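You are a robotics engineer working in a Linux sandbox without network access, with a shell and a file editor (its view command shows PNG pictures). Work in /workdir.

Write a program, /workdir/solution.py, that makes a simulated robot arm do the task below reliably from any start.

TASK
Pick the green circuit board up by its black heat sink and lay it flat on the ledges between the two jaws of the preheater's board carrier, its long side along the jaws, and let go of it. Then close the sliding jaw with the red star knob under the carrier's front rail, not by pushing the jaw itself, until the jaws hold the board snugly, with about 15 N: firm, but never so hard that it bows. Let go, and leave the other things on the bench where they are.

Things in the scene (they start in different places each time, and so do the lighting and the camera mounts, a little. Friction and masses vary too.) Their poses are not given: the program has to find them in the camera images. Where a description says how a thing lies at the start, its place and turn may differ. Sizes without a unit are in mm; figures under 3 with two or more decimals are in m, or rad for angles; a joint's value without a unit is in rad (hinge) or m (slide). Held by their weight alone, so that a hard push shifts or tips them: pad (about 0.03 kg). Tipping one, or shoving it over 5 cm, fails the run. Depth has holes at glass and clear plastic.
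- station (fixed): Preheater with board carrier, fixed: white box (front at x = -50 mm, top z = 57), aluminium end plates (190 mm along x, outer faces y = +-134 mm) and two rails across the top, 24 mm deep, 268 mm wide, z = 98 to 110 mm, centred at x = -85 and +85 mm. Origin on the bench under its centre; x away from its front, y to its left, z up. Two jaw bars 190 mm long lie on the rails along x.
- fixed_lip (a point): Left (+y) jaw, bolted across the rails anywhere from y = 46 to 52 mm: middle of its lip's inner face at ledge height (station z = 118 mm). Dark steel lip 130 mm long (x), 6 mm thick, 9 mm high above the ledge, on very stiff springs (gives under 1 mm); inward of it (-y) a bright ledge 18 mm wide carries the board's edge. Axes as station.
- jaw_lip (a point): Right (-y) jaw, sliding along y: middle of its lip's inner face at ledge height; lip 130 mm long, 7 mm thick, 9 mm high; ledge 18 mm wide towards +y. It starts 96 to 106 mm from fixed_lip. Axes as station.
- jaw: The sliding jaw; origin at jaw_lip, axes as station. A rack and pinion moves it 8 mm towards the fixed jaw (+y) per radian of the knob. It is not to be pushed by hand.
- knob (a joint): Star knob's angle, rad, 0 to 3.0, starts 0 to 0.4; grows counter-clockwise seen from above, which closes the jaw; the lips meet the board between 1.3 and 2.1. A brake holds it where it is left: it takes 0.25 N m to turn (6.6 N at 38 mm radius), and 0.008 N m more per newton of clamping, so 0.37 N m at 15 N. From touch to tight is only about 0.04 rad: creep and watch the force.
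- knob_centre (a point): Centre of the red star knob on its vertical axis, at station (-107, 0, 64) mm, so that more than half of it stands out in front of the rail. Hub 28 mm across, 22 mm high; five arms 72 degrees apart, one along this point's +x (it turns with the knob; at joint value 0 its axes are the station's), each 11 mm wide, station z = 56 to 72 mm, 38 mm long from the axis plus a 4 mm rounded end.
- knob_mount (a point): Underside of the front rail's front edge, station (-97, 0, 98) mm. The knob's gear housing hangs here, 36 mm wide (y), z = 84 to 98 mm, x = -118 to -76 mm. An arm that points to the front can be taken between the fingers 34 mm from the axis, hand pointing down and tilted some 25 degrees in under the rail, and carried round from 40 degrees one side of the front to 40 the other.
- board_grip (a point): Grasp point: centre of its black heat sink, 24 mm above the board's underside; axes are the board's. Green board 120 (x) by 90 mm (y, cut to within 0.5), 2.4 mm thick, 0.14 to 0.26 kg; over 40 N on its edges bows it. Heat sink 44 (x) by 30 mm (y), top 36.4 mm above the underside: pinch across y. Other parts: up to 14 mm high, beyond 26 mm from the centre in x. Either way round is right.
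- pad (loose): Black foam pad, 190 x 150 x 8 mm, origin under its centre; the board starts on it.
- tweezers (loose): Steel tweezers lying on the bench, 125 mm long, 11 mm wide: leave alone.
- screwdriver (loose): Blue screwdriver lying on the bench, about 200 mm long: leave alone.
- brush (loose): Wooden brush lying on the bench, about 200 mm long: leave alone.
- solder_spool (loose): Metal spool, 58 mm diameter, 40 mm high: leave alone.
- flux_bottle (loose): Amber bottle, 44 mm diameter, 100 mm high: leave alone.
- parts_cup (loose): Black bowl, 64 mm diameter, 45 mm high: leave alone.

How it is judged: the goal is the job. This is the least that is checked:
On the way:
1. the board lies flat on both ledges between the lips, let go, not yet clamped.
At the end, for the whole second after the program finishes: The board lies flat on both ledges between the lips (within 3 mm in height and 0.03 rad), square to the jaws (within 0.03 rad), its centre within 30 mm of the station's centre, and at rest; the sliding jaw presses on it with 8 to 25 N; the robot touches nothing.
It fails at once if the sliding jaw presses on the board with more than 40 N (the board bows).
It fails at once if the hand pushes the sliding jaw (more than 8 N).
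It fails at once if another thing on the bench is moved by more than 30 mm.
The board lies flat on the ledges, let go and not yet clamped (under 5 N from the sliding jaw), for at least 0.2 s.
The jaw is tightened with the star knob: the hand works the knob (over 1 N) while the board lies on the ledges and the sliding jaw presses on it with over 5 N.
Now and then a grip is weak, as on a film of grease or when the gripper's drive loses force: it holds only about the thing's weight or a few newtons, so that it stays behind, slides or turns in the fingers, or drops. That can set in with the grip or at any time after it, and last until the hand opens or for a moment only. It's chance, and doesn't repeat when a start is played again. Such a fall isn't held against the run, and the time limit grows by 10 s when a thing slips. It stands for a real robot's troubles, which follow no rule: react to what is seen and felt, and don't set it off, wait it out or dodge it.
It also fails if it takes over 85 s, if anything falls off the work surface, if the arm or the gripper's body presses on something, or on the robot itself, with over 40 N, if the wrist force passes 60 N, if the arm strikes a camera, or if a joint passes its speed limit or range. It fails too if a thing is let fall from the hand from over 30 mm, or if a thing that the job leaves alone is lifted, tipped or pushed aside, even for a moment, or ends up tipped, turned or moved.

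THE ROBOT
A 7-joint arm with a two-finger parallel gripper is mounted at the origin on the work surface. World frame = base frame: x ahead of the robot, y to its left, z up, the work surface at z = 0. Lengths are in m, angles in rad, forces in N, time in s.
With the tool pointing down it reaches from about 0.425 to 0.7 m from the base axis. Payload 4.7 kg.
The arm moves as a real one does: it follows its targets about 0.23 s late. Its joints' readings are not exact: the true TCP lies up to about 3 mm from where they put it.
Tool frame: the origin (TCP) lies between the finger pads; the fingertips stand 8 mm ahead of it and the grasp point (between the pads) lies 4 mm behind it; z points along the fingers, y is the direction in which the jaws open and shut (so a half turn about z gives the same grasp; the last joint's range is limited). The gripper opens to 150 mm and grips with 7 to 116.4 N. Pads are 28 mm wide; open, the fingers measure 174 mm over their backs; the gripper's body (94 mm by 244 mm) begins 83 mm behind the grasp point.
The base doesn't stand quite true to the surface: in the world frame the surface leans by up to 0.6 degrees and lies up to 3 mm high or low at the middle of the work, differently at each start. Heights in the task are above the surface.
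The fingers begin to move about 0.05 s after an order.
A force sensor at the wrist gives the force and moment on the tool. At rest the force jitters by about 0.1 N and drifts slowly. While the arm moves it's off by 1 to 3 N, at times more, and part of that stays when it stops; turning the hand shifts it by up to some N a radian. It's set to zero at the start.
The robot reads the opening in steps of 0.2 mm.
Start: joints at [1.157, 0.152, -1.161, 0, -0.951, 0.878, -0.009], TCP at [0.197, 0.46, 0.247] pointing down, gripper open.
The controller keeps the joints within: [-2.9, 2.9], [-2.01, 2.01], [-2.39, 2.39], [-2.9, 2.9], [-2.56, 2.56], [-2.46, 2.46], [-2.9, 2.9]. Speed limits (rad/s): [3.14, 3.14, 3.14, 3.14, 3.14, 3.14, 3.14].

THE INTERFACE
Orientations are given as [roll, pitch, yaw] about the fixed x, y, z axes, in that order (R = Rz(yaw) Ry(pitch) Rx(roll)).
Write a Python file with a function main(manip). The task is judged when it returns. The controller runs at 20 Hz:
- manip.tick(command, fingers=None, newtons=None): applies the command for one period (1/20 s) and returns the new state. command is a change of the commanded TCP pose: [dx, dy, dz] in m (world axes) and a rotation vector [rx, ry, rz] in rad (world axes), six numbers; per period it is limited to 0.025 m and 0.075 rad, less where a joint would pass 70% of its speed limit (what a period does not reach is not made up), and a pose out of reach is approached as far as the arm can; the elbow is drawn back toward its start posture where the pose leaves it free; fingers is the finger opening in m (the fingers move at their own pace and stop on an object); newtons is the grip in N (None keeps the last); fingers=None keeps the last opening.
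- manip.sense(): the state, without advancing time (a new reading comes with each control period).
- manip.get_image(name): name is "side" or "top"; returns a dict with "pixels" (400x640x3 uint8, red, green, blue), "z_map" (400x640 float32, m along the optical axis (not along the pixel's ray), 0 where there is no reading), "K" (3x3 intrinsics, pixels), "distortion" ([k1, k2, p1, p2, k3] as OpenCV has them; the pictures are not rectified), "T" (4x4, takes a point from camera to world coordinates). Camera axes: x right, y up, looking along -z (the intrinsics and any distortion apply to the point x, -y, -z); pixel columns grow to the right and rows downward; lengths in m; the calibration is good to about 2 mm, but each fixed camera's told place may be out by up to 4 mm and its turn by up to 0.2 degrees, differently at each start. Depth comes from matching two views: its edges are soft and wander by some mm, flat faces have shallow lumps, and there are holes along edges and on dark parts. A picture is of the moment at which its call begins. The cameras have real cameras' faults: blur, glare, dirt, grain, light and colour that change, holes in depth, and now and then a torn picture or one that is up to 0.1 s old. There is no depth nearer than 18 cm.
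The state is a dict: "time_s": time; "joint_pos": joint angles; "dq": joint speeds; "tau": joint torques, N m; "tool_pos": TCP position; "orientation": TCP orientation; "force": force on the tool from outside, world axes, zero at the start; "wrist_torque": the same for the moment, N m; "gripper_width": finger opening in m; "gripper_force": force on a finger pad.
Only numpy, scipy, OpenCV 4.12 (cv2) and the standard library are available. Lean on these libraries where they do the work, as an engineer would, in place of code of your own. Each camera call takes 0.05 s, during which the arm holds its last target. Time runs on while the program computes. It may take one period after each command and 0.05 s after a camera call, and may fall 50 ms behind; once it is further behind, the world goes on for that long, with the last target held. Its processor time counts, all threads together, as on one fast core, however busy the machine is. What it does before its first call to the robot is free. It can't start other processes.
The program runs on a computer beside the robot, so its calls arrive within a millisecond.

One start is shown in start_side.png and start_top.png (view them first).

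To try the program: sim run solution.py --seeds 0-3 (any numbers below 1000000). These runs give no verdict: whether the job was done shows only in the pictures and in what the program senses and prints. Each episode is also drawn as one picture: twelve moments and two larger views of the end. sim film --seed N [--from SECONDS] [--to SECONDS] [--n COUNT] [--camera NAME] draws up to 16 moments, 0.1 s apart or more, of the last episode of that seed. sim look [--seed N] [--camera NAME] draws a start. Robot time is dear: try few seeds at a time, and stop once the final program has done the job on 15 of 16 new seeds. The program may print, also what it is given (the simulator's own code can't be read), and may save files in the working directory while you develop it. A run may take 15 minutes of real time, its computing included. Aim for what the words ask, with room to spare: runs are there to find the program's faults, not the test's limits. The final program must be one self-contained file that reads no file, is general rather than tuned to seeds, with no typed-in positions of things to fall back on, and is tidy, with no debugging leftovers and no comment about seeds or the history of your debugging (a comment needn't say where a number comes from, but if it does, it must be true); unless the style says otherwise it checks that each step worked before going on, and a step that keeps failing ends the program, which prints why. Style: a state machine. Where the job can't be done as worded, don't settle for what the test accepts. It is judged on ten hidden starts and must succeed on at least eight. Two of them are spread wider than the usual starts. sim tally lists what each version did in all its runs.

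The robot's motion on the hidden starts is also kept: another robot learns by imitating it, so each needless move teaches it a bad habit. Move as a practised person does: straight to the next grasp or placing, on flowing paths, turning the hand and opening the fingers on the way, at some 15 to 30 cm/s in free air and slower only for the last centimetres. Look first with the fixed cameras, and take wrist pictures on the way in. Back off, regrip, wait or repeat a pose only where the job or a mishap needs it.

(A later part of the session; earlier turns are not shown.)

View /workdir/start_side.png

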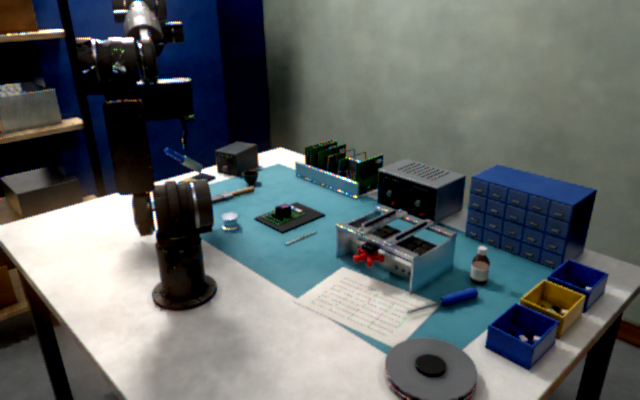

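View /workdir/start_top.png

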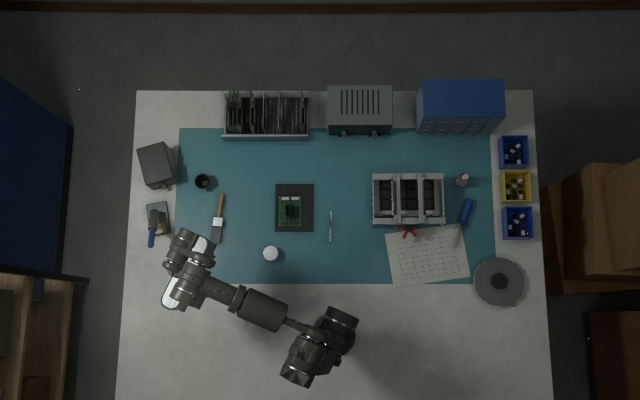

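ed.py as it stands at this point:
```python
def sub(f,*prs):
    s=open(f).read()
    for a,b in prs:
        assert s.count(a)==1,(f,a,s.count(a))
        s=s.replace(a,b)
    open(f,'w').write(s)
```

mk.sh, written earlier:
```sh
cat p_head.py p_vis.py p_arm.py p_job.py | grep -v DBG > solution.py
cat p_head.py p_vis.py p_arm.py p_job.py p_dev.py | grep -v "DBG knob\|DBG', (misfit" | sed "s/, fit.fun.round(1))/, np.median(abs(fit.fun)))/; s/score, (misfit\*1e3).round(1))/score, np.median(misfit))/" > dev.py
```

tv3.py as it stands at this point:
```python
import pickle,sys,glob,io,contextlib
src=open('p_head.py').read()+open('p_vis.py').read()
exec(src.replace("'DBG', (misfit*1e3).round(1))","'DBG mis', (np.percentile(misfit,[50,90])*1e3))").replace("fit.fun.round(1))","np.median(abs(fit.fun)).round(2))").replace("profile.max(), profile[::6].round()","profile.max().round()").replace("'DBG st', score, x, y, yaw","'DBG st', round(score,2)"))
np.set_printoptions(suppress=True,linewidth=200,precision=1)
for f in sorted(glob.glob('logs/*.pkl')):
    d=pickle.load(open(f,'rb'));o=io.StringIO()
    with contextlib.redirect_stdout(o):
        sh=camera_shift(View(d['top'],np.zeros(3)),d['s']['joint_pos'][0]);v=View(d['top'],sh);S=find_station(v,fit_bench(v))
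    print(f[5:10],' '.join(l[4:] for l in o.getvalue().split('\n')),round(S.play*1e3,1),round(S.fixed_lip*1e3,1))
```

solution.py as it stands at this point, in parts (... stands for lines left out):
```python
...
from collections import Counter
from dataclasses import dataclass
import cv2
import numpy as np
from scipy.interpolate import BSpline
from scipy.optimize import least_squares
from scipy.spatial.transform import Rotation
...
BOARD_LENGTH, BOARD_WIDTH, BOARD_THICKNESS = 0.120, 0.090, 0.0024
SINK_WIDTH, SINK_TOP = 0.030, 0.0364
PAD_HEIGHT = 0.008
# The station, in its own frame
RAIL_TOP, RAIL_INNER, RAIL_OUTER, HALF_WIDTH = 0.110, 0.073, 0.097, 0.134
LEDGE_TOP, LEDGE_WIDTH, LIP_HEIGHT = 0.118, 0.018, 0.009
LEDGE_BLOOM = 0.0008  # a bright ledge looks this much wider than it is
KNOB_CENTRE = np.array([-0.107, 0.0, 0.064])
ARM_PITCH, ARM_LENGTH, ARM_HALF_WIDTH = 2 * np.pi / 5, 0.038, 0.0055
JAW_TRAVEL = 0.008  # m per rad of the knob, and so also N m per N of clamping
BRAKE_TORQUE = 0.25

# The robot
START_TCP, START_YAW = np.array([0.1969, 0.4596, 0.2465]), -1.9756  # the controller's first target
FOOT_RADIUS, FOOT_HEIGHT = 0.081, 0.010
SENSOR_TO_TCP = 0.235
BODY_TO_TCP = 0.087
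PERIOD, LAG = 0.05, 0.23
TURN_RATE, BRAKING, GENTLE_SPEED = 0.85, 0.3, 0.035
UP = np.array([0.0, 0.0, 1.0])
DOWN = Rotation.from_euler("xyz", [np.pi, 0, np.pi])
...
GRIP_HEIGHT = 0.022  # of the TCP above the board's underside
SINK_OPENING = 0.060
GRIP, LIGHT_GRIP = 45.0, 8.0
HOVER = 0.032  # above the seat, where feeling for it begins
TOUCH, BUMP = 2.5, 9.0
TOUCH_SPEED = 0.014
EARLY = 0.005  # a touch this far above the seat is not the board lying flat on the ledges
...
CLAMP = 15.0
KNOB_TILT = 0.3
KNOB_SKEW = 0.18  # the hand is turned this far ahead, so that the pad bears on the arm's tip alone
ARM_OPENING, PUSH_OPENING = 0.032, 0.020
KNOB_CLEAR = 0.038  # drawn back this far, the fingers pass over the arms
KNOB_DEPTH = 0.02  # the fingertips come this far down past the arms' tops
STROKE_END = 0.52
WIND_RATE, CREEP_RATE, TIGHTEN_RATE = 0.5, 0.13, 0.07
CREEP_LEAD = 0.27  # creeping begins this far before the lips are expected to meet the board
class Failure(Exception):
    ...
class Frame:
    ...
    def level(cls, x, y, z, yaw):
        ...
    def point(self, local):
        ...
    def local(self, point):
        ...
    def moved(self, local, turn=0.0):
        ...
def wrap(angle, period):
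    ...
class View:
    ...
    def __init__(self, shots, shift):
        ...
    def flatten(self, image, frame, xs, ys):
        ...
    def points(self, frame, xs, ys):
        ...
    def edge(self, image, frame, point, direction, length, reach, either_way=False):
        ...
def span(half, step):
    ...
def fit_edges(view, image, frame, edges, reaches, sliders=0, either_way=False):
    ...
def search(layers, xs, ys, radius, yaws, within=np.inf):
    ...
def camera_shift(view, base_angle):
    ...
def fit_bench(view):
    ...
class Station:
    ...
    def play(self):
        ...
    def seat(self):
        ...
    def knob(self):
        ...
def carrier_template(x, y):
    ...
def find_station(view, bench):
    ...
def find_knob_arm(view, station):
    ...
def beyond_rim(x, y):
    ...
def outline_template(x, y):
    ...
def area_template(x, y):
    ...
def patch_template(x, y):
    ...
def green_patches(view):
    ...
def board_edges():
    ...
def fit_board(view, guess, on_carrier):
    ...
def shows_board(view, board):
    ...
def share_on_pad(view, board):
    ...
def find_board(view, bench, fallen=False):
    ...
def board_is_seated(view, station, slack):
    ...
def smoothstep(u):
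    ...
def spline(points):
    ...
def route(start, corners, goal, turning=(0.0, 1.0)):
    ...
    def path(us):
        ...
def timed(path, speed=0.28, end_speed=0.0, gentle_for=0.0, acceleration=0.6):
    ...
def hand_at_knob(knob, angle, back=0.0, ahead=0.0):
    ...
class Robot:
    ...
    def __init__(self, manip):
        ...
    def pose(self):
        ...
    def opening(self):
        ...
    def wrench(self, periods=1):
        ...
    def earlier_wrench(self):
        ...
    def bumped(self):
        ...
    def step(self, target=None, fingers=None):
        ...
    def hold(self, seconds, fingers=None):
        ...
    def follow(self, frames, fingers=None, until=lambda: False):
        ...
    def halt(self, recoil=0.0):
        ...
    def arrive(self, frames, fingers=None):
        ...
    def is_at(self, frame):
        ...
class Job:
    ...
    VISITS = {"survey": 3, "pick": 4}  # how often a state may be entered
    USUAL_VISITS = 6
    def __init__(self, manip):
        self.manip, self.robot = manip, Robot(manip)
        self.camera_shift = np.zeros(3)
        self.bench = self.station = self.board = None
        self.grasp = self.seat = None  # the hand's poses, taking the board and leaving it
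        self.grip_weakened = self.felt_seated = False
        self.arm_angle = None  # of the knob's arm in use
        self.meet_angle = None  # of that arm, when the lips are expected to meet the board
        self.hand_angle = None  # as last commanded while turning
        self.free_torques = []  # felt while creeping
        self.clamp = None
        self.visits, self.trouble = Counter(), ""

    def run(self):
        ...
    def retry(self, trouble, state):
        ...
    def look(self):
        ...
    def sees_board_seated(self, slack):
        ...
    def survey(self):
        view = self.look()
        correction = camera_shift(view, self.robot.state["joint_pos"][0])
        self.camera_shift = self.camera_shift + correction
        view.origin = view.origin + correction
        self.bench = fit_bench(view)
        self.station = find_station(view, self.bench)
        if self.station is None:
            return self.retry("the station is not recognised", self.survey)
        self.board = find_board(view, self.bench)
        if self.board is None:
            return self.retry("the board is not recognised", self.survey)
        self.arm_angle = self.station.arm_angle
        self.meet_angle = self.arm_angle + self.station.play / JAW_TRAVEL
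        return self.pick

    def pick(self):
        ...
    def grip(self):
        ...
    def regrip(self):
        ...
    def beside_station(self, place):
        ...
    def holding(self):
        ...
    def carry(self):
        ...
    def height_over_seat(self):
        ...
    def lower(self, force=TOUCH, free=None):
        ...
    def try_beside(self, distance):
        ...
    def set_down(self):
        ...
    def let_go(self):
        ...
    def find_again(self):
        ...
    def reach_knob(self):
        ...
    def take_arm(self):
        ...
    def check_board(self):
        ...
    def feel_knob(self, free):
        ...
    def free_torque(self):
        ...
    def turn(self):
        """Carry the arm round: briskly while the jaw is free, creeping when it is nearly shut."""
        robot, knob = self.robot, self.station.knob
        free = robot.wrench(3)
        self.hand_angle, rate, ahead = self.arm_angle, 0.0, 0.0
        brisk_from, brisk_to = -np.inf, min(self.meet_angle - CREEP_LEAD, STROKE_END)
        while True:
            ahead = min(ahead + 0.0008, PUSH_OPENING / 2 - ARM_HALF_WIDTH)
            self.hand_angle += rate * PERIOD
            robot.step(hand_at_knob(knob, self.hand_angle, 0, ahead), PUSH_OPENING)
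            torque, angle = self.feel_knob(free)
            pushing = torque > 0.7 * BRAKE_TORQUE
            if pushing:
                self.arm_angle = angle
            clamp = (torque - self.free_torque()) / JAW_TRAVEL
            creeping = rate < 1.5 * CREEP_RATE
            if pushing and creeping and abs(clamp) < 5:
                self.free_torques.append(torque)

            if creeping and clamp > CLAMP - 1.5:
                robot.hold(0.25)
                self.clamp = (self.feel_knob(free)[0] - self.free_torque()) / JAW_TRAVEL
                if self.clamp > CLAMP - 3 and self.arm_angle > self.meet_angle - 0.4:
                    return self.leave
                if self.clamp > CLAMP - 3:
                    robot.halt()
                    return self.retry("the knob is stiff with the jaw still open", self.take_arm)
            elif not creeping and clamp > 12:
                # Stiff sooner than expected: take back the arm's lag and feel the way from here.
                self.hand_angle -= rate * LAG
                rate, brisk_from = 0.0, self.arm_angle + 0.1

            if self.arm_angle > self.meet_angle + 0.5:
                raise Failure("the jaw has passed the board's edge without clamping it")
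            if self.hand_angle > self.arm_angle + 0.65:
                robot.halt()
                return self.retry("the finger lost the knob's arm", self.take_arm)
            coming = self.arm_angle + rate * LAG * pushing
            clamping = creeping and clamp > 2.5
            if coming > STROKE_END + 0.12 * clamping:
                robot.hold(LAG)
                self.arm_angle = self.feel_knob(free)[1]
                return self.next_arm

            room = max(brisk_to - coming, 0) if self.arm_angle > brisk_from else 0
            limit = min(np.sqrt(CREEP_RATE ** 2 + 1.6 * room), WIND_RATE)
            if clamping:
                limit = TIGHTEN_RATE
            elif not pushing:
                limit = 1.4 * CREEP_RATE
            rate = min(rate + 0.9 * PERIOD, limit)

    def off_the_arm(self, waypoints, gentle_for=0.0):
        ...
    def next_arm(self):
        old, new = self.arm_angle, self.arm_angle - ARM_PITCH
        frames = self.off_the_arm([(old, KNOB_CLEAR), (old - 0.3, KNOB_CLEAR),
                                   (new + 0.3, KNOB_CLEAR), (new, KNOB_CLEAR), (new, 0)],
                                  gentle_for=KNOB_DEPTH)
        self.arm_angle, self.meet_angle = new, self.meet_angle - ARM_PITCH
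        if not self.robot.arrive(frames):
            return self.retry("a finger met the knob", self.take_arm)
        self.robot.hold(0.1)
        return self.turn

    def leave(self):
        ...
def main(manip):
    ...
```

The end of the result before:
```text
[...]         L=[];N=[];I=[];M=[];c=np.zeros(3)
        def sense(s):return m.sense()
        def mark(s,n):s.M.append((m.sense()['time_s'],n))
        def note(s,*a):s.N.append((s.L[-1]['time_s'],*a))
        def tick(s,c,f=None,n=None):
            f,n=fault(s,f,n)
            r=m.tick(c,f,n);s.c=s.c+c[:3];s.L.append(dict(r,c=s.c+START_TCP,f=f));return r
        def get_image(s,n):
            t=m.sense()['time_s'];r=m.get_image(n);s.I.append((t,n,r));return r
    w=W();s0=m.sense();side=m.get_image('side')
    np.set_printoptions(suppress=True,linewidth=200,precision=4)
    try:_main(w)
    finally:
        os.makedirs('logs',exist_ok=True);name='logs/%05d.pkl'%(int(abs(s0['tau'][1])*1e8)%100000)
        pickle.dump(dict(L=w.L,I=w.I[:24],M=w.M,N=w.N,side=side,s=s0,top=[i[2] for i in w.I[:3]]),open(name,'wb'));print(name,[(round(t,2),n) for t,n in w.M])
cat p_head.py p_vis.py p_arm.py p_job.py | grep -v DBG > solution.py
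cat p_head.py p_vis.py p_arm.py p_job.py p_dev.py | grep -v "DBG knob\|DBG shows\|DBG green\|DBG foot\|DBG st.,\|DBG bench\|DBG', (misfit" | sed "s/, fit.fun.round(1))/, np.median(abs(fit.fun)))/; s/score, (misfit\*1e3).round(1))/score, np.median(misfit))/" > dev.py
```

```bash
cd /workdir && sim run dev.py --seeds 105; cat pc.py v4.py
```

```text
seed 105: ran (27.77 s, 0.23 s of it while the program computed)
  peaks (forces smoothed over 0.04 s; joint_speed as a share of its limit): {'wrist_N': 13.59, 'joint_speed': 0.42}
  printed:
    DBG [0.6306 0.2526 0.0004] 0.0018813925092253287 play 0.007902401853297422 a0 -0.424642252956322 y0 -52.40639353413569 board [ 0.506  -0.3163  0.0073] -0.22604370699946558
    DBG grip 0.029756 44.99975323677063
    DBG touch -2.294618108275026 [  1.8522  -0.2105 -12.9087   0.5634   0.4026  -0.0017] [ 0.0004  0.0002 -0.0023]
    DBG seated 3.0 -1.4 play 4.0 0.001
    Stopped: the jaw has passed the board's edge without clamping it
    logs/96885.pkl [(0.05, 'survey'), (0.42, 'pick'), (5.22, 'grip'), (5.58, 'carry'), (8.57, 'set_down'), (10.88, 'reach_knob'), (13.97, 'check_board'), (14.22, 'turn'), (18.57, 'next_arm'), (21.77, 'turn')]
seed 105 drawn, picture: /workdir/pics/film_67_105.png
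1 run
from pl import *
out=[]
for f in sys.argv[1:]:
    d=load(f'logs/{f}.pkl');N=np.array(d['N']);t=d['t'];on=np.abs(t[:,None]-N[:,0]).min(1)<.3;I=lambda k:np.where(on,np.interp(t,N[:,0],N[:,k]),0)
    b=(t>N[0,0]-.45)&(t<N[0,0]);F=d['F']-d['F'][b].mean(0);M=d['Mt']-d['Mt'][b].mean(0);xc=(M[:,2]+.01*M[:,1]/.235)/np.maximum(2*d['gf'],4)*on
    out.append(plot(d,N[0,0]-.2,N[-1,0]+1.5,H=130,W=950,panels=[('tau, gf*.076 '+f,np.clip(np.c_[I(1),d['gf']*.076],.15,.5)),('xc,lead*30',np.c_[np.clip(xc*1e3,-16,10),(I(3)-I(2))*30])]))
if len(out)%2:out.append(out[0]*0)
cv2.imwrite('b.png',np.vstack([np.hstack(out[i:i+2]) for i in range(0,len(out),2)]))
import pickle,sys
exec(open('p_head.py').read()+open('p_vis.py').read())
out=[]
for f,k,b in eval(sys.argv[1]):
    d=pickle.load(open(f'logs/{f}.pkl','rb'));sh=camera_shift(View(d['top'],np.zeros(3)),d['s']['joint_pos'][0])
    v=View([i[2] for i in d['I'][k:k+3]],sh);B=Frame.level(*b);g2=span(.12,.0005);px=lambda x,y:(int((y+.12)/.0005),int((x+.12)/.0005))
    c=np.clip(v.flatten(v.colour,B,g2,g2),0,255).astype(np.uint8)[...,::-1].copy();cv2.rectangle(c,px(-.06,-.045),px(.06,.045),(0,0,255))
    z=v.points(B,g2,g2)[...,2]-b[2];z=cv2.applyColorMap(np.clip(np.nan_to_num(z+.02)/.08*255,0,255).astype(np.uint8),cv2.COLORMAP_TURBO)
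    out.append(np.vstack([c,z]))
cv2.imwrite('a.png',np.hstack(out))
```

```bash
cd /workdir && python3 pc.py 96885 && python3 v4.py "[('96885',0,(.6306,.2526,.118,.002)),('96885',3,(.6306,.2526,.12,.002))]" && python3 -c "
import pickle,numpy as np
np.set_printoptions(suppress=True,precision=3,linewidth=150)
d=pickle.load(open('logs/96885.pkl','rb'));N=np.array(d['N']);print(N[-70::2])"
```

View /workdir/a.png

View /workdir/b.png

```text
DBG foot [ 6.77692531 11.05832047] [ 0.4  0.3  0.4  0.5  0.3  0.5  0.4  0.3  0.5  0.8  0.9  0.6  0.6  0.5
  0.3  0.4 -0.1  0.3 -0.1 -0.3  0.1  0.2]
DBG foot [ 6.77692531 11.05832047] [ 0.4  0.3  0.4  0.5  0.3  0.5  0.4  0.3  0.5  0.8  0.9  0.6  0.6  0.5
  0.3  0.4 -0.1  0.3 -0.1 -0.3  0.1  0.2]
[[ 23.025   0.071  -0.589  -0.534 -23.338   0.182]
 [ 23.125   0.074  -0.591  -0.516 -22.994   0.182]
 [ 23.225   0.096  -0.591  -0.498 -20.245   0.182]
 [ 23.325   0.156  -0.589  -0.48  -12.726   0.182]
 [ 23.425   0.207  -0.587  -0.464  -6.337   0.13 ]
 [ 23.525   0.25   -0.582  -0.451  -0.928   0.13 ]
 [ 23.625   0.25   -0.567  -0.438  -0.973   0.13 ]
 [ 23.725   0.25   -0.554  -0.425  -1.013   0.13 ]
 [ 23.825   0.249  -0.541  -0.412  -1.119   0.13 ]
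 [ 23.925   0.251  -0.528  -0.399  -0.963   0.13 ]
 [ 24.025   0.251  -0.515  -0.386  -0.858   0.13 ]
 [ 24.125   0.25   -0.502  -0.373  -1.045   0.13 ]
 [ 24.225   0.25   -0.489  -0.36   -0.994   0.13 ]
 [ 24.325   0.252  -0.476  -0.347  -0.72    0.13 ]
 [ 24.425   0.251  -0.463  -0.334  -0.83    0.13 ]
 [ 24.525   0.252  -0.45   -0.321  -0.681   0.13 ]
 [ 24.625   0.252  -0.437  -0.308  -0.698   0.13 ]
 [ 24.725   0.251  -0.423  -0.295  -0.865   0.13 ]
 [ 24.825   0.252  -0.41   -0.282  -0.633   0.13 ]
 [ 24.925   0.258  -0.397  -0.269   0.101   0.13 ]
 [ 25.025   0.253  -0.384  -0.256  -0.418   0.13 ]
 [ 25.125   0.253  -0.37   -0.243  -0.443   0.13 ]
 [ 25.225   0.25   -0.357  -0.23   -0.779   0.13 ]
 [ 25.325   0.251  -0.344  -0.217  -0.675   0.13 ]
 [ 25.425   0.255  -0.33   -0.204  -0.104   0.13 ]
 [ 25.525   0.253  -0.317  -0.191  -0.347   0.13 ]
 [ 25.625   0.253  -0.303  -0.178  -0.295   0.13 ]
 [ 25.725   0.254  -0.289  -0.165  -0.198   0.13 ]
 [ 25.825   0.252  -0.276  -0.152  -0.308   0.13 ]
 [ 25.925   0.256  -0.262  -0.139   0.201   0.13 ]
 [ 26.025   0.255  -0.249  -0.126   0.098   0.13 ]
 [ 26.125   0.255  -0.235  -0.113   0.068   0.13 ]
 [ 26.225   0.255  -0.222  -0.1     0.088   0.13 ]
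 [ 26.325   0.253  -0.208  -0.087  -0.154   0.13 ]
 [ 26.425   0.255  -0.194  -0.074   0.186   0.13 ]]
```

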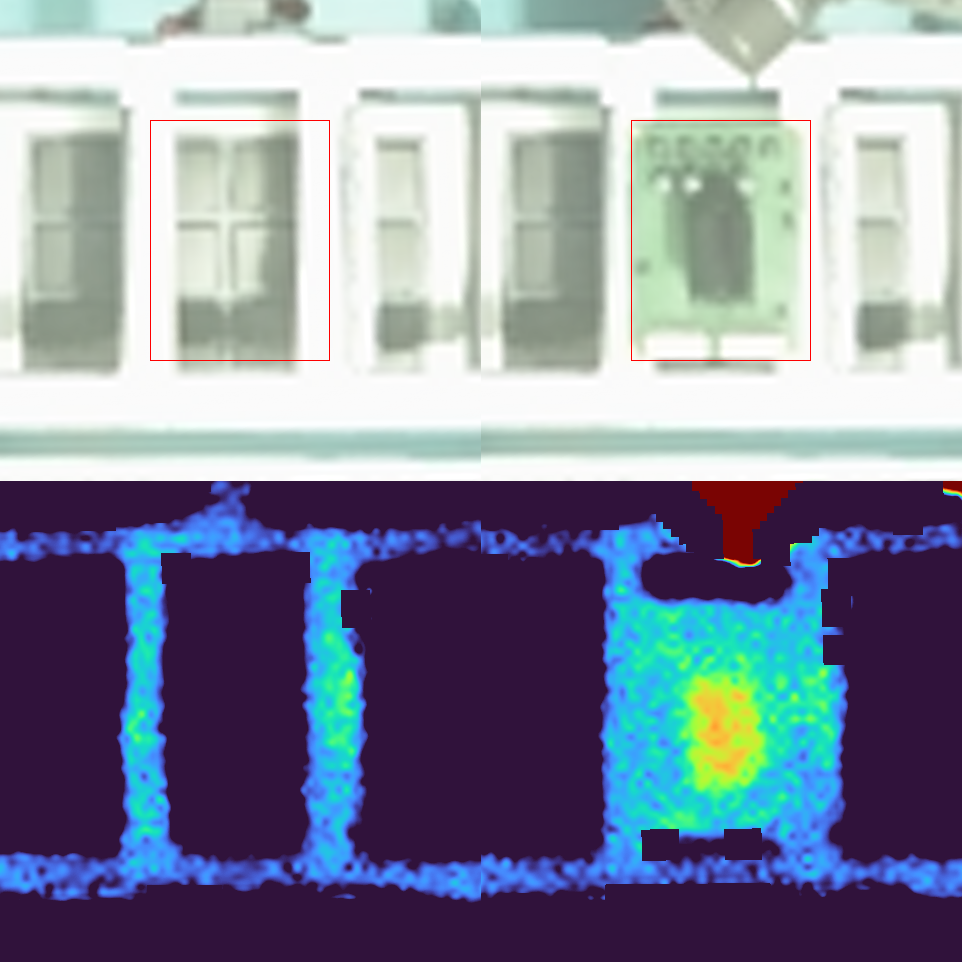

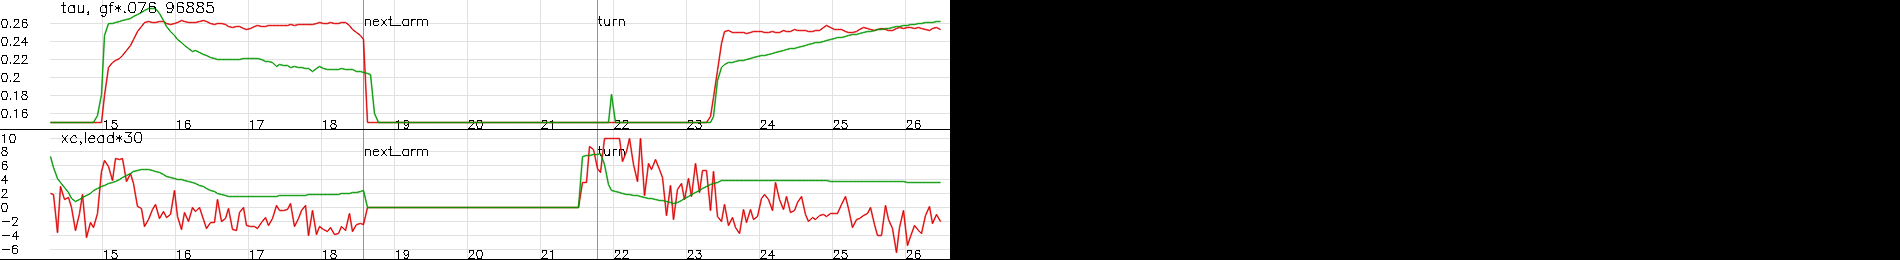

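```bash
cd /workdir && cat tv3.py; cat > tv5.py <<'E'
import pickle,glob,builtins,os
exec(open('p_head.py').read()+''.join(l for l in open('p_vis.py') if 'print(' not in l))
for f in sorted(glob.glob('logs/*.pkl'),key=os.path.getmtime):
    d=pickle.load(open(f,'rb'))
    if 'top' not in d or len(d['top'])<3: continue
    sh=camera_shift(View(d['top'],np.zeros(3)),d['s']['joint_pos'][0]);v=View(d['top'],sh);b=fit_bench(v);s=find_station(v,b)
    if s is None: print(f,None);continue
    N=np.array(d.get('N',[]));q=np.nan
    if len(N) and N.shape[1]>5 and N[-1,4]>10:
        n=(np.diff(N[:,3])<-.6).sum();q=N[-1,2]-.04+n*ARM_PITCH+.628
    led=v.flatten(v.red,s.frame.moved([0,0,LEDGE_TOP]),span(.04,.005),np.array([s.jaw_lip+.009,s.fixed_lip-.009])).mean(0)
    mid=v.flatten(v.red,s.frame.moved([0,0,LEDGE_TOP]),span(.04,.005),np.array([s.jaw_lip+.026,s.fixed_lip-.026])).mean(0)
    qm=s.arm_angle+.628+s.play/.008
    print(f,'fix %.1f y0 %.1f q0 %.2f qmeet %.2f felt %.2f late %.2f'%(s.fixed_lip*1e3,s.jaw_lip*1e3-8*(s.arm_angle+.628),s.arm_angle+.628,qm,q,q-qm),led.round(),mid.round())
E
python3 tv5.py
```

```text
import pickle,sys,glob,io,contextlib
src=open('p_head.py').read()+open('p_vis.py').read()
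exec(src.replace("'DBG', (misfit*1e3).round(1))","'DBG mis', (np.percentile(misfit,[50,90])*1e3))").replace("fit.fun.round(1))","np.median(abs(fit.fun)).round(2))").replace("profile.max(), profile[::6].round()","profile.max().round()").replace("'DBG st', score, x, y, yaw","'DBG st', round(score,2)"))
np.set_printoptions(suppress=True,linewidth=200,precision=1)
for f in sorted(glob.glob('logs/*.pkl')):
    d=pickle.load(open(f,'rb'));o=io.StringIO()
    with contextlib.redirect_stdout(o):
        sh=camera_shift(View(d['top'],np.zeros(3)),d['s']['joint_pos'][0]);v=View(d['top'],sh);S=find_station(v,fit_bench(v))
    print(f[5:10],' '.join(l[4:] for l in o.getvalue().split('\n')),round(S.play*1e3,1),round(S.fixed_lip*1e3,1))
logs/12275.pkl fix 51.0 y0 -54.7 q0 0.15 qmeet 1.95 felt 1.88 late -0.07 [171. 148.] [44. 43.]
logs/63512.pkl fix 51.4 y0 -54.6 q0 0.17 qmeet 2.00 felt 1.96 late -0.04 [162. 184.] [107.  75.]
logs/30808.pkl fix 49.6 y0 -54.7 q0 0.25 qmeet 1.79 felt 1.82 late 0.03 [185. 203.] [53. 65.]
logs/22430.pkl fix 48.0 y0 -54.2 q0 0.20 qmeet 1.52 felt 1.63 late 0.11 [253. 251.] [123. 134.]
logs/32213.pkl fix 51.6 y0 -53.5 q0 0.06 qmeet 1.89 felt 1.92 late 0.03 [245. 242.] [109. 101.]
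logs/91567.pkl fix 51.3 y0 -53.9 q0 0.24 qmeet 1.90 felt 1.93 late 0.03 [139. 144.] [40. 29.]
logs/78077.pkl fix 46.4 y0 -53.5 q0 0.33 qmeet 1.23 felt 1.31 late 0.08 [237. 238.] [92. 63.]
logs/88287.pkl fix 51.8 y0 -54.4 q0 0.37 qmeet 2.01 felt 2.01 late -0.01 [168. 173.] [30. 37.]
logs/17936.pkl fix 48.3 y0 -54.0 q0 0.02 qmeet 1.54 felt 1.58 late 0.05 [163. 154.] [67. 67.]
logs/59223.pkl fix 47.5 y0 -55.0 q0 0.26 qmeet 1.56 felt 1.54 late -0.02 [108. 110.] [22. 22.]
logs/98109.pkl fix 51.4 y0 -53.5 q0 0.27 qmeet 1.86 felt nan late nan [255. 251.] [69. 94.]
logs/81652.pkl fix 47.8 y0 -54.8 q0 0.04 qmeet 1.58 felt 1.46 late -0.12 [217. 228.] [82. 79.]
logs/20323.pkl fix 51.1 y0 -54.1 q0 0.05 qmeet 1.89 felt 1.97 late 0.08 [242. 246.] [53. 65.]
logs/32662.pkl fix 47.9 y0 -54.4 q0 0.33 qmeet 1.53 felt 1.61 late 0.08 [219. 225.] [63. 41.]
logs/71777.pkl fix 50.8 y0 -54.3 q0 0.18 qmeet 1.89 felt 1.79 late -0.10 [200. 186.] [68. 76.]
logs/67393.pkl fix 46.6 y0 -54.6 q0 0.08 qmeet 1.40 felt 1.55 late 0.14 [248. 247.] [105.  52.]
logs/31210.pkl fix 46.9 y0 -54.2 q0 0.06 qmeet 1.39 felt 1.46 late 0.08 [163. 167.] [52. 51.]
logs/15165.pkl fix 50.3 y0 -55.0 q0 0.05 qmeet 1.91 felt 1.84 late -0.07 [184. 199.] [35. 68.]
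logs/02356.pkl fix 47.5 y0 -54.5 q0 0.26 qmeet 1.50 felt 1.66 late 0.15 [188. 182.] [57. 60.]
logs/95158.pkl fix 48.8 y0 -54.1 q0 0.27 qmeet 1.61 felt 1.66 late 0.05 [243. 240.] [74. 83.]
logs/77935.pkl fix 50.2 y0 -54.0 q0 0.05 qmeet 1.78 felt nan late nan [202. 205.] [63. 40.]
logs/91295.pkl fix 47.1 y0 -53.2 q0 0.31 qmeet 1.29 felt nan late nan [251. 251.] [118. 130.]
logs/77488.pkl fix 52.0 y0 -54.5 q0 0.15 qmeet 2.07 felt 2.10 late 0.03 [215. 206.] [66. 65.]
logs/41234.pkl fix 48.1 y0 -54.0 q0 0.20 qmeet 1.52 felt 1.56 late 0.04 [178. 177.] [59. 32.]
logs/43446.pkl fix 50.6 y0 -54.5 q0 0.14 qmeet 1.88 felt 1.90 late 0.02 [124. 111.] [32. 34.]
logs/96885.pkl fix 47.1 y0 -52.4 q0 0.20 qmeet 1.19 felt nan late nan [271. 271.] [221. 158.]
```

```bash
cd /workdir && python3 - <<'E'
from ed import sub
sub('p_head.py',("BRAKE_TORQUE = 0.25\n","BRAKE_TORQUE = 0.25\nMEET_RANGE = np.array([1.3, 2.1]) - ARM_PITCH / 2  # of the first arm, as the lips meet the board\n"))
sub('p_job.py',
("        self.hand_angle = None  # as last","        self.last_angle = MEET_RANGE[1] + 0.3  # of that arm, by when they must have met it\n        self.hand_angle = None  # as last"),
("self.meet_angle = self.arm_angle + self.station.play / JAW_TRAVEL","self.meet_angle = np.clip(self.arm_angle + self.station.play / JAW_TRAVEL, *MEET_RANGE)"),
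("if self.arm_angle > self.meet_angle + 0.5:","if self.arm_angle > self.last_angle:"),
("        self.arm_angle, self.meet_angle = new, self.meet_angle - ARM_PITCH\n","        self.arm_angle = new\n        self.meet_angle -= ARM_PITCH\n        self.last_angle -= ARM_PITCH\n"))
E
sh mk.sh; awk 'length>100' solution.py; sim run dev.py --seeds 105
```

```text
seed 105: ran (29.51 s, 0.21 s of it while the program computed)
  peaks (forces smoothed over 0.04 s; joint_speed as a share of its limit): {'wrist_N': 13.59, 'joint_speed': 0.42}
  printed:
    DBG [0.6306 0.2526 0.0004] 0.0018813925092253287 play 0.007902401853297422 a0 -0.424642252956322 y0 -52.40639353413569 board [ 0.506  -0.3163  0.0073] -0.22604370699946558
    DBG grip 0.029756 44.9991112947464
    DBG touch -2.295441140290344 [  1.849   -0.2205 -12.9031   0.5636   0.4065  -0.0055] [ 0.0004  0.0002 -0.0023]
    DBG seated 3.1 -1.4 play 4.0 0.003
    DBG tight 16.508010268918063 free 0.25090692937255543 87 angle -0.11844738294798018 late 0.4265082092058956
    DBG seated 3.3 7.9 play 4.0 0.013
    Done: the board is clamped with about 17 N.
    logs/96885.pkl [(0.05, 'survey'), (0.41, 'pick'), (5.21, 'grip'), (5.56, 'carry'), (8.56, 'set_down'), (10.86, 'reach_knob'), (13.96, 'check_board'), (14.21, 'turn'), (17.91, 'next_arm'), (21.11, 'turn'), (27.01, 'leave')]
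seed 105 drawn, picture: /workdir/pics/film_68_105.png
1 run
```

```bash
cd /workdir && md5sum solution.py && sim run solution.py --seeds 108-115
```

```text
06c798eb3fb17ab8a5da2b5fc2edeead  solution.py
seed 108: ran (28.35 s, 0.3 s of it while the program computed)
  peaks (forces smoothed over 0.04 s; joint_speed as a share of its limit): {'wrist_N': 16.26, 'joint_speed': 0.47}
  printed:
    Done: the board is clamped with about 17 N.
seed 109: ran (26.71 s, 0.16 s of it while the program computed)
  peaks (forces smoothed over 0.04 s; joint_speed as a share of its limit): {'wrist_N': 10.53, 'joint_speed': 0.4}
  printed:
    Done: the board is clamped with about 16 N.
seed 110: ran (25.84 s, 0.14 s of it while the program computed)
  peaks (forces smoothed over 0.04 s; joint_speed as a share of its limit): {'wrist_N': 13.23, 'joint_speed': 0.46}
  printed:
    Done: the board is clamped with about 16 N.
seed 111: ran (27.77 s, 0.33 s of it while the program computed)
  peaks (forces smoothed over 0.04 s; joint_speed as a share of its limit): {'wrist_N': 12.75, 'joint_speed': 0.46}
  printed:
    5.6 s: the grip went weak before the board was up
    Done: the board is clamped with about 16 N.
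seed 112: ran (27.71 s, 0.16 s of it while the program computed)
  peaks (forces smoothed over 0.04 s; joint_speed as a share of its limit): {'wrist_N': 13.66, 'joint_speed': 0.42}
  printed:
    Done: the board is clamped with about 16 N.
seed 113: ran (26.25 s, 0.15 s of it while the program computed)
  peaks (forces smoothed over 0.04 s; joint_speed as a share of its limit): {'wrist_N': 12.88, 'joint_speed': 0.48}
  printed:
    Done: the board is clamped with about 17 N.
seed 114: ran (25.21 s, 0.21 s of it while the program computed)
  peaks (forces smoothed over 0.04 s; joint_speed as a share of its limit): {'wrist_N': 13.6, 'joint_speed': 0.42}
  printed:
    Done: the board is clamped with about 16 N.
seed 115: ran (24.23 s, 0.28 s of it while the program computed)
  peaks (forces smoothed over 0.04 s; joint_speed as a share of its limit): {'wrist_N': 13.6, 'joint_speed': 0.42}
  printed:
    Done: the board is clamped with about 17 N.
seed 108 drawn, picture: /workdir/pics/film_76_108.png
seed 109 drawn, picture: /workdir/pics/film_76_109.png
seed 110 drawn, picture: /workdir/pics/film_76_110.png
seed 111 drawn, picture: /workdir/pics/film_76_111.png
seed 112 drawn, picture: /workdir/pics/film_76_112.png
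seed 113 drawn, picture: /workdir/pics/film_76_113.png
seed 114 drawn, picture: /workdir/pics/film_76_114.png
seed 115 drawn, picture: /workdir/pics/film_76_115.png
8 run
```

```bash
cd /workdir && sim run solution.py --seeds 116-123
```

View /workdir/pics/film_76_111.png

```text
seed 116: ran (26.99 s, 0.19 s of it while the program computed)
  peaks (forces smoothed over 0.04 s; joint_speed as a share of its limit): {'wrist_N': 11.17, 'joint_speed': 0.47}
  printed:
    Done: the board is clamped with about 16 N.
seed 117: ran (27.96 s, 0.21 s of it while the program computed)
  peaks (forces smoothed over 0.04 s; joint_speed as a share of its limit): {'wrist_N': 11.31, 'joint_speed': 0.4}
  printed:
    Done: the board is clamped with about 16 N.
seed 118: ran (24.0 s, 0.2 s of it while the program computed)
  peaks (forces smoothed over 0.04 s; joint_speed as a share of its limit): {'wrist_N': 11.56, 'joint_speed': 0.46}
  printed:
    Done: the board is clamped with about 16 N.
seed 119: ran (27.06 s, 0.21 s of it while the program computed)
  peaks (forces smoothed over 0.04 s; joint_speed as a share of its limit): {'wrist_N': 12.26, 'joint_speed': 0.44}
  printed:
    Done: the board is clamped with about 15 N.
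seed 120: ran (26.04 s, 0.19 s of it while the program computed)
  peaks (forces smoothed over 0.04 s; joint_speed as a share of its limit): {'wrist_N': 10.91, 'joint_speed': 0.46}
  printed:
    Done: the board is clamped with about 16 N.
seed 121: ran (27.75 s, 0.2 s of it while the program computed)
  peaks (forces smoothed over 0.04 s; joint_speed as a share of its limit): {'wrist_N': 10.94, 'joint_speed': 0.43}
  printed:
    Done: the board is clamped with about 16 N.
seed 122: ran (25.98 s, 0.18 s of it while the program computed)
  peaks (forces smoothed over 0.04 s; joint_speed as a share of its limit): {'wrist_N': 12.28, 'joint_speed': 0.44}
  printed:
    Done: the board is clamped with about 16 N.
seed 123: ran (26.57 s, 0.23 s of it while the program computed)
  peaks (forces smoothed over 0.04 s; joint_speed as a share of its limit): {'wrist_N': 13.33, 'joint_speed': 0.44}
  printed:
    Done: the board is clamped with about 16 N.
seed 116 drawn, picture: /workdir/pics/film_84_116.png
seed 117 drawn, picture: /workdir/pics/film_84_117.png
seed 118 drawn, picture: /workdir/pics/film_84_118.png
seed 119 drawn, picture: /workdir/pics/film_84_119.png
seed 120 drawn, picture: /workdir/pics/film_84_120.png
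seed 121 drawn, picture: /workdir/pics/film_84_121.png
seed 122 drawn, picture: /workdir/pics/film_84_122.png
seed 123 drawn, picture: /workdir/pics/film_84_123.png
8 run
```

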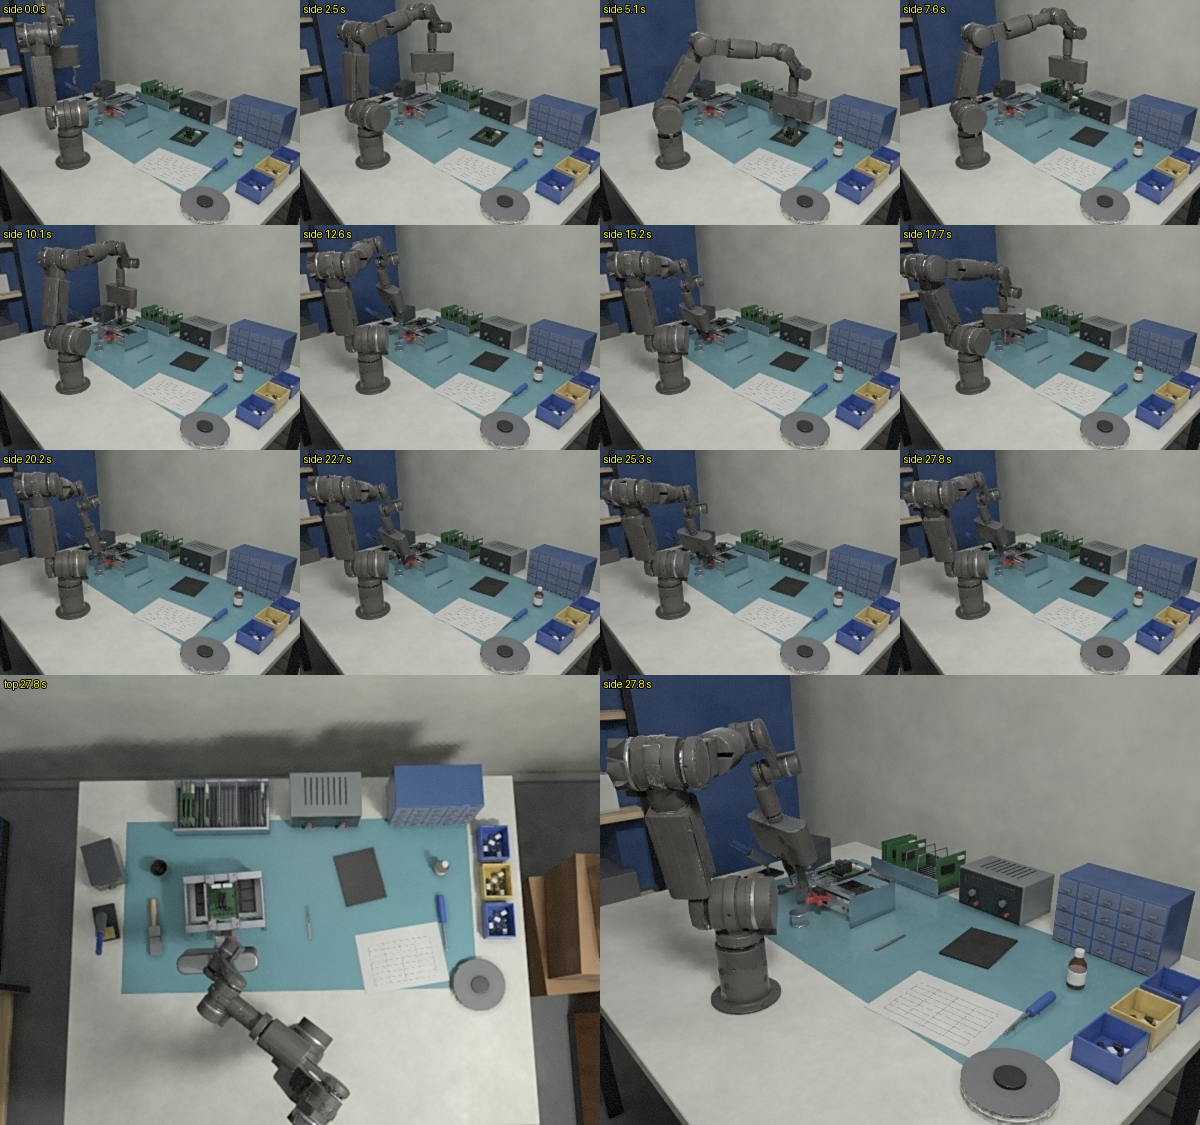

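```bash
cd /workdir && python3 - <<'E'
import cv2,numpy as np,glob
t=[]
for s in range(108,124):
    im=cv2.imread(glob.glob(f'pics/film_*_{s}.png')[0])[675+100:675+290,120:340]
    im=cv2.resize(im,None,fx=1.6,fy=1.6,interpolation=cv2.INTER_CUBIC);cv2.putText(im,str(s),(4,20),0,.7,(0,255,255),2);t.append(im)
cv2.imwrite('a.png',np.vstack([np.hstack(t[i:i+4]) for i in range(0,16,4)]))
E
sim tally | tail -25; md5sum solution.py; grep -n "DBG\|seed\|open(" solution.py; awk 'length>100' solution.py; wc -l solution.py
```

View /workdir/a.png

```text
versions 1-17: 47 runs
version 18, dev.py: 4 runs, on seeds 3,6,20,23; peak wrist force 16 N, highest fall 0 mm, largest shift of a thing to be left alone 1 mm
version 19, fa.py: 1 runs, on seeds 17; peak wrist force 47 N, highest fall 0 mm, largest shift of a thing to be left alone 0 mm
version 20, fc.py: 1 runs, on seeds 22; peak wrist force 5 N, highest fall 24 mm, largest shift of a thing to be left alone 0 mm
version 21, fd.py: 1 runs, on seeds 18; peak wrist force 6 N, highest fall 32 mm, largest shift of a thing to be left alone 0 mm
version 22, fb.py: 1 runs, on seeds 19; peak wrist force 12 N, highest fall 145 mm, largest shift of a thing to be left alone 0 mm
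version 23, fa.py: 1 runs, on seeds 17; peak wrist force 28 N, highest fall 0 mm, largest shift of a thing to be left alone 0 mm
version 24, fb.py: 1 runs, on seeds 24; peak wrist force 53 N, highest fall 0 mm, largest shift of a thing to be left alone 1 mm
version 25, fb.py: 1 runs, on seeds 24; peak wrist force 30 N, highest fall 0 mm, largest shift of a thing to be left alone 1 mm
version 26, solution.py: 8 runs, on seeds 100-107; peak wrist force 16 N, highest fall 0 mm, largest shift of a thing to be left alone 0 mm
version 27, dev.py: 1 runs, on seeds 105; peak wrist force 14 N, highest fall 0 mm, largest shift of a thing to be left alone 0 mm
version 28, dev.py: 1 runs, on seeds 105; peak wrist force 14 N, highest fall 0 mm, largest shift of a thing to be left alone 0 mm
version 29, solution.py as it stands: 16 runs, on seeds 108-123; peak wrist force 16 N, highest fall 0 mm, largest shift of a thing to be left alone 1 mm
06c798eb3fb17ab8a5da2b5fc2edeead  solution.py
887 solution.py
```

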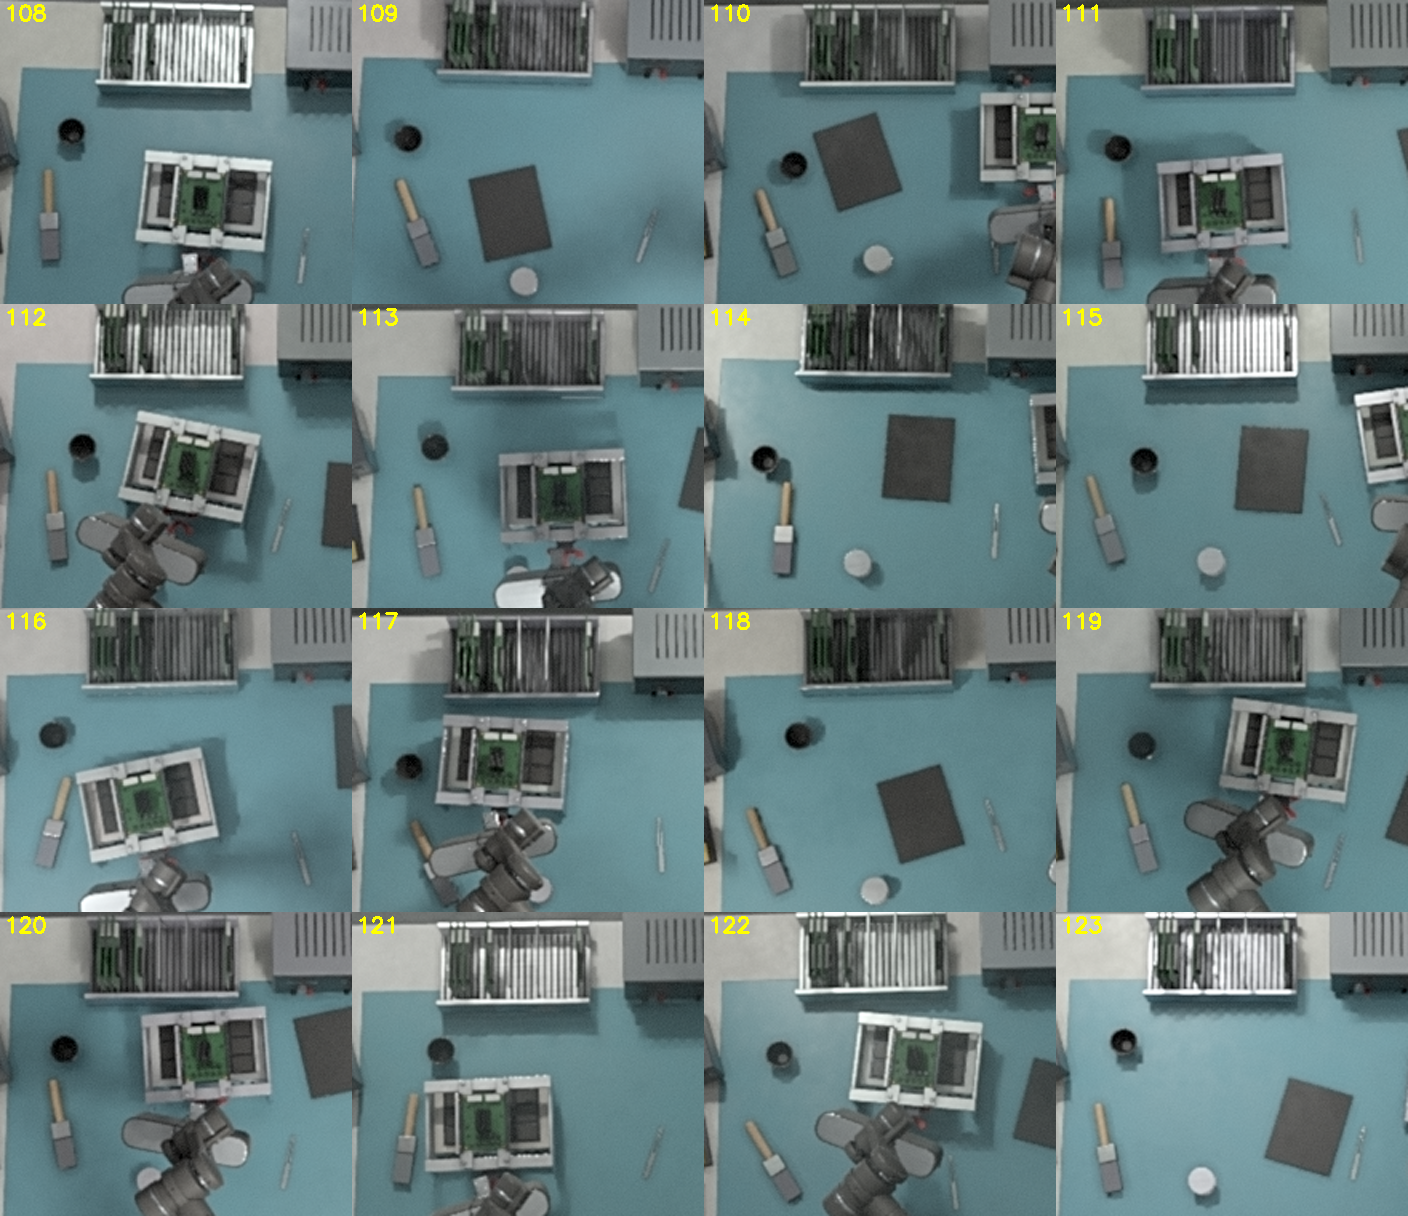

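```bash
cd /workdir && python3 - <<'E'
import cv2,numpy as np,glob
t=[]
for s in (109,110,114,115,118,123):
    im=cv2.imread(glob.glob(f'pics/film_*_{s}.png')[0])[675+110:675+300,270:490]
    im=cv2.resize(im,None,fx=2,fy=2,interpolation=cv2.INTER_CUBIC);cv2.putText(im,str(s),(4,20),0,.7,(0,255,255),2);t.append(im)
cv2.imwrite('a.png',np.vstack([np.hstack(t[i:i+3]) for i in (0,3)]))
E
```

View /workdir/a.png

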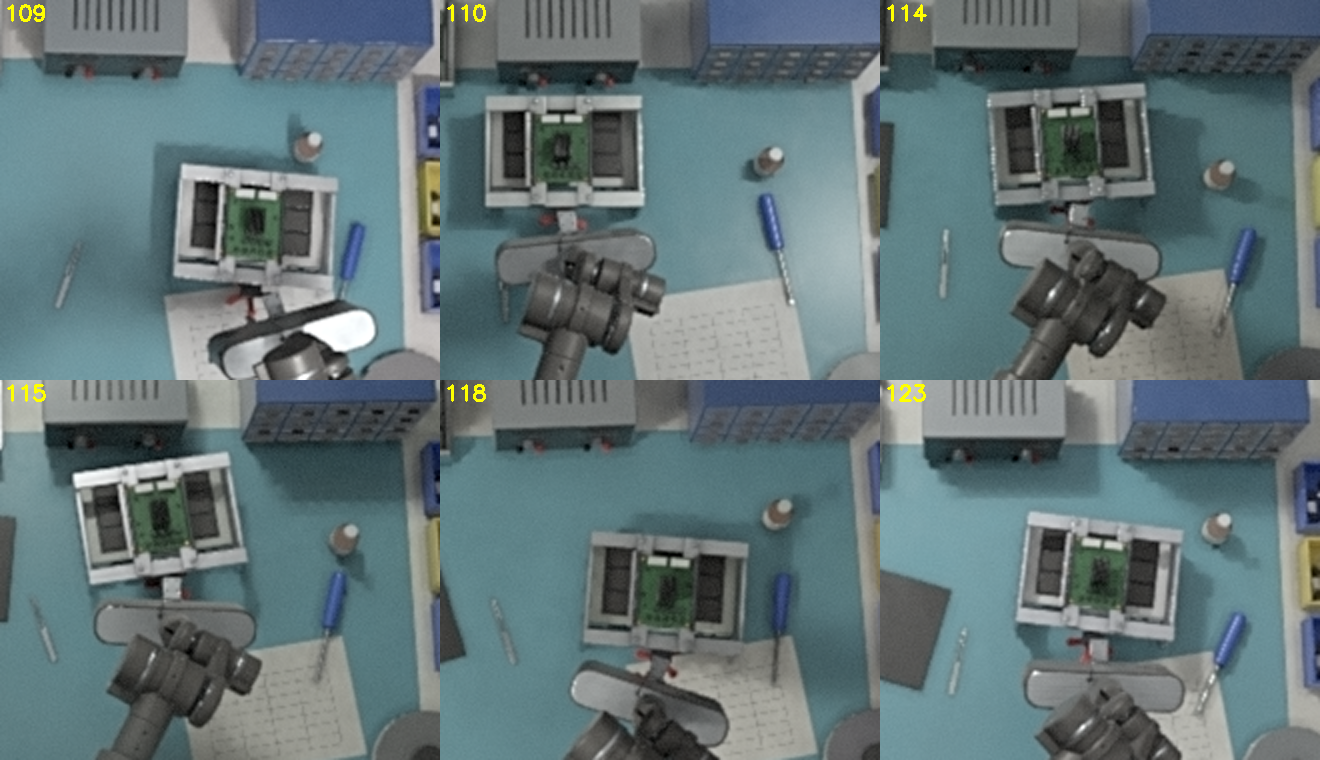

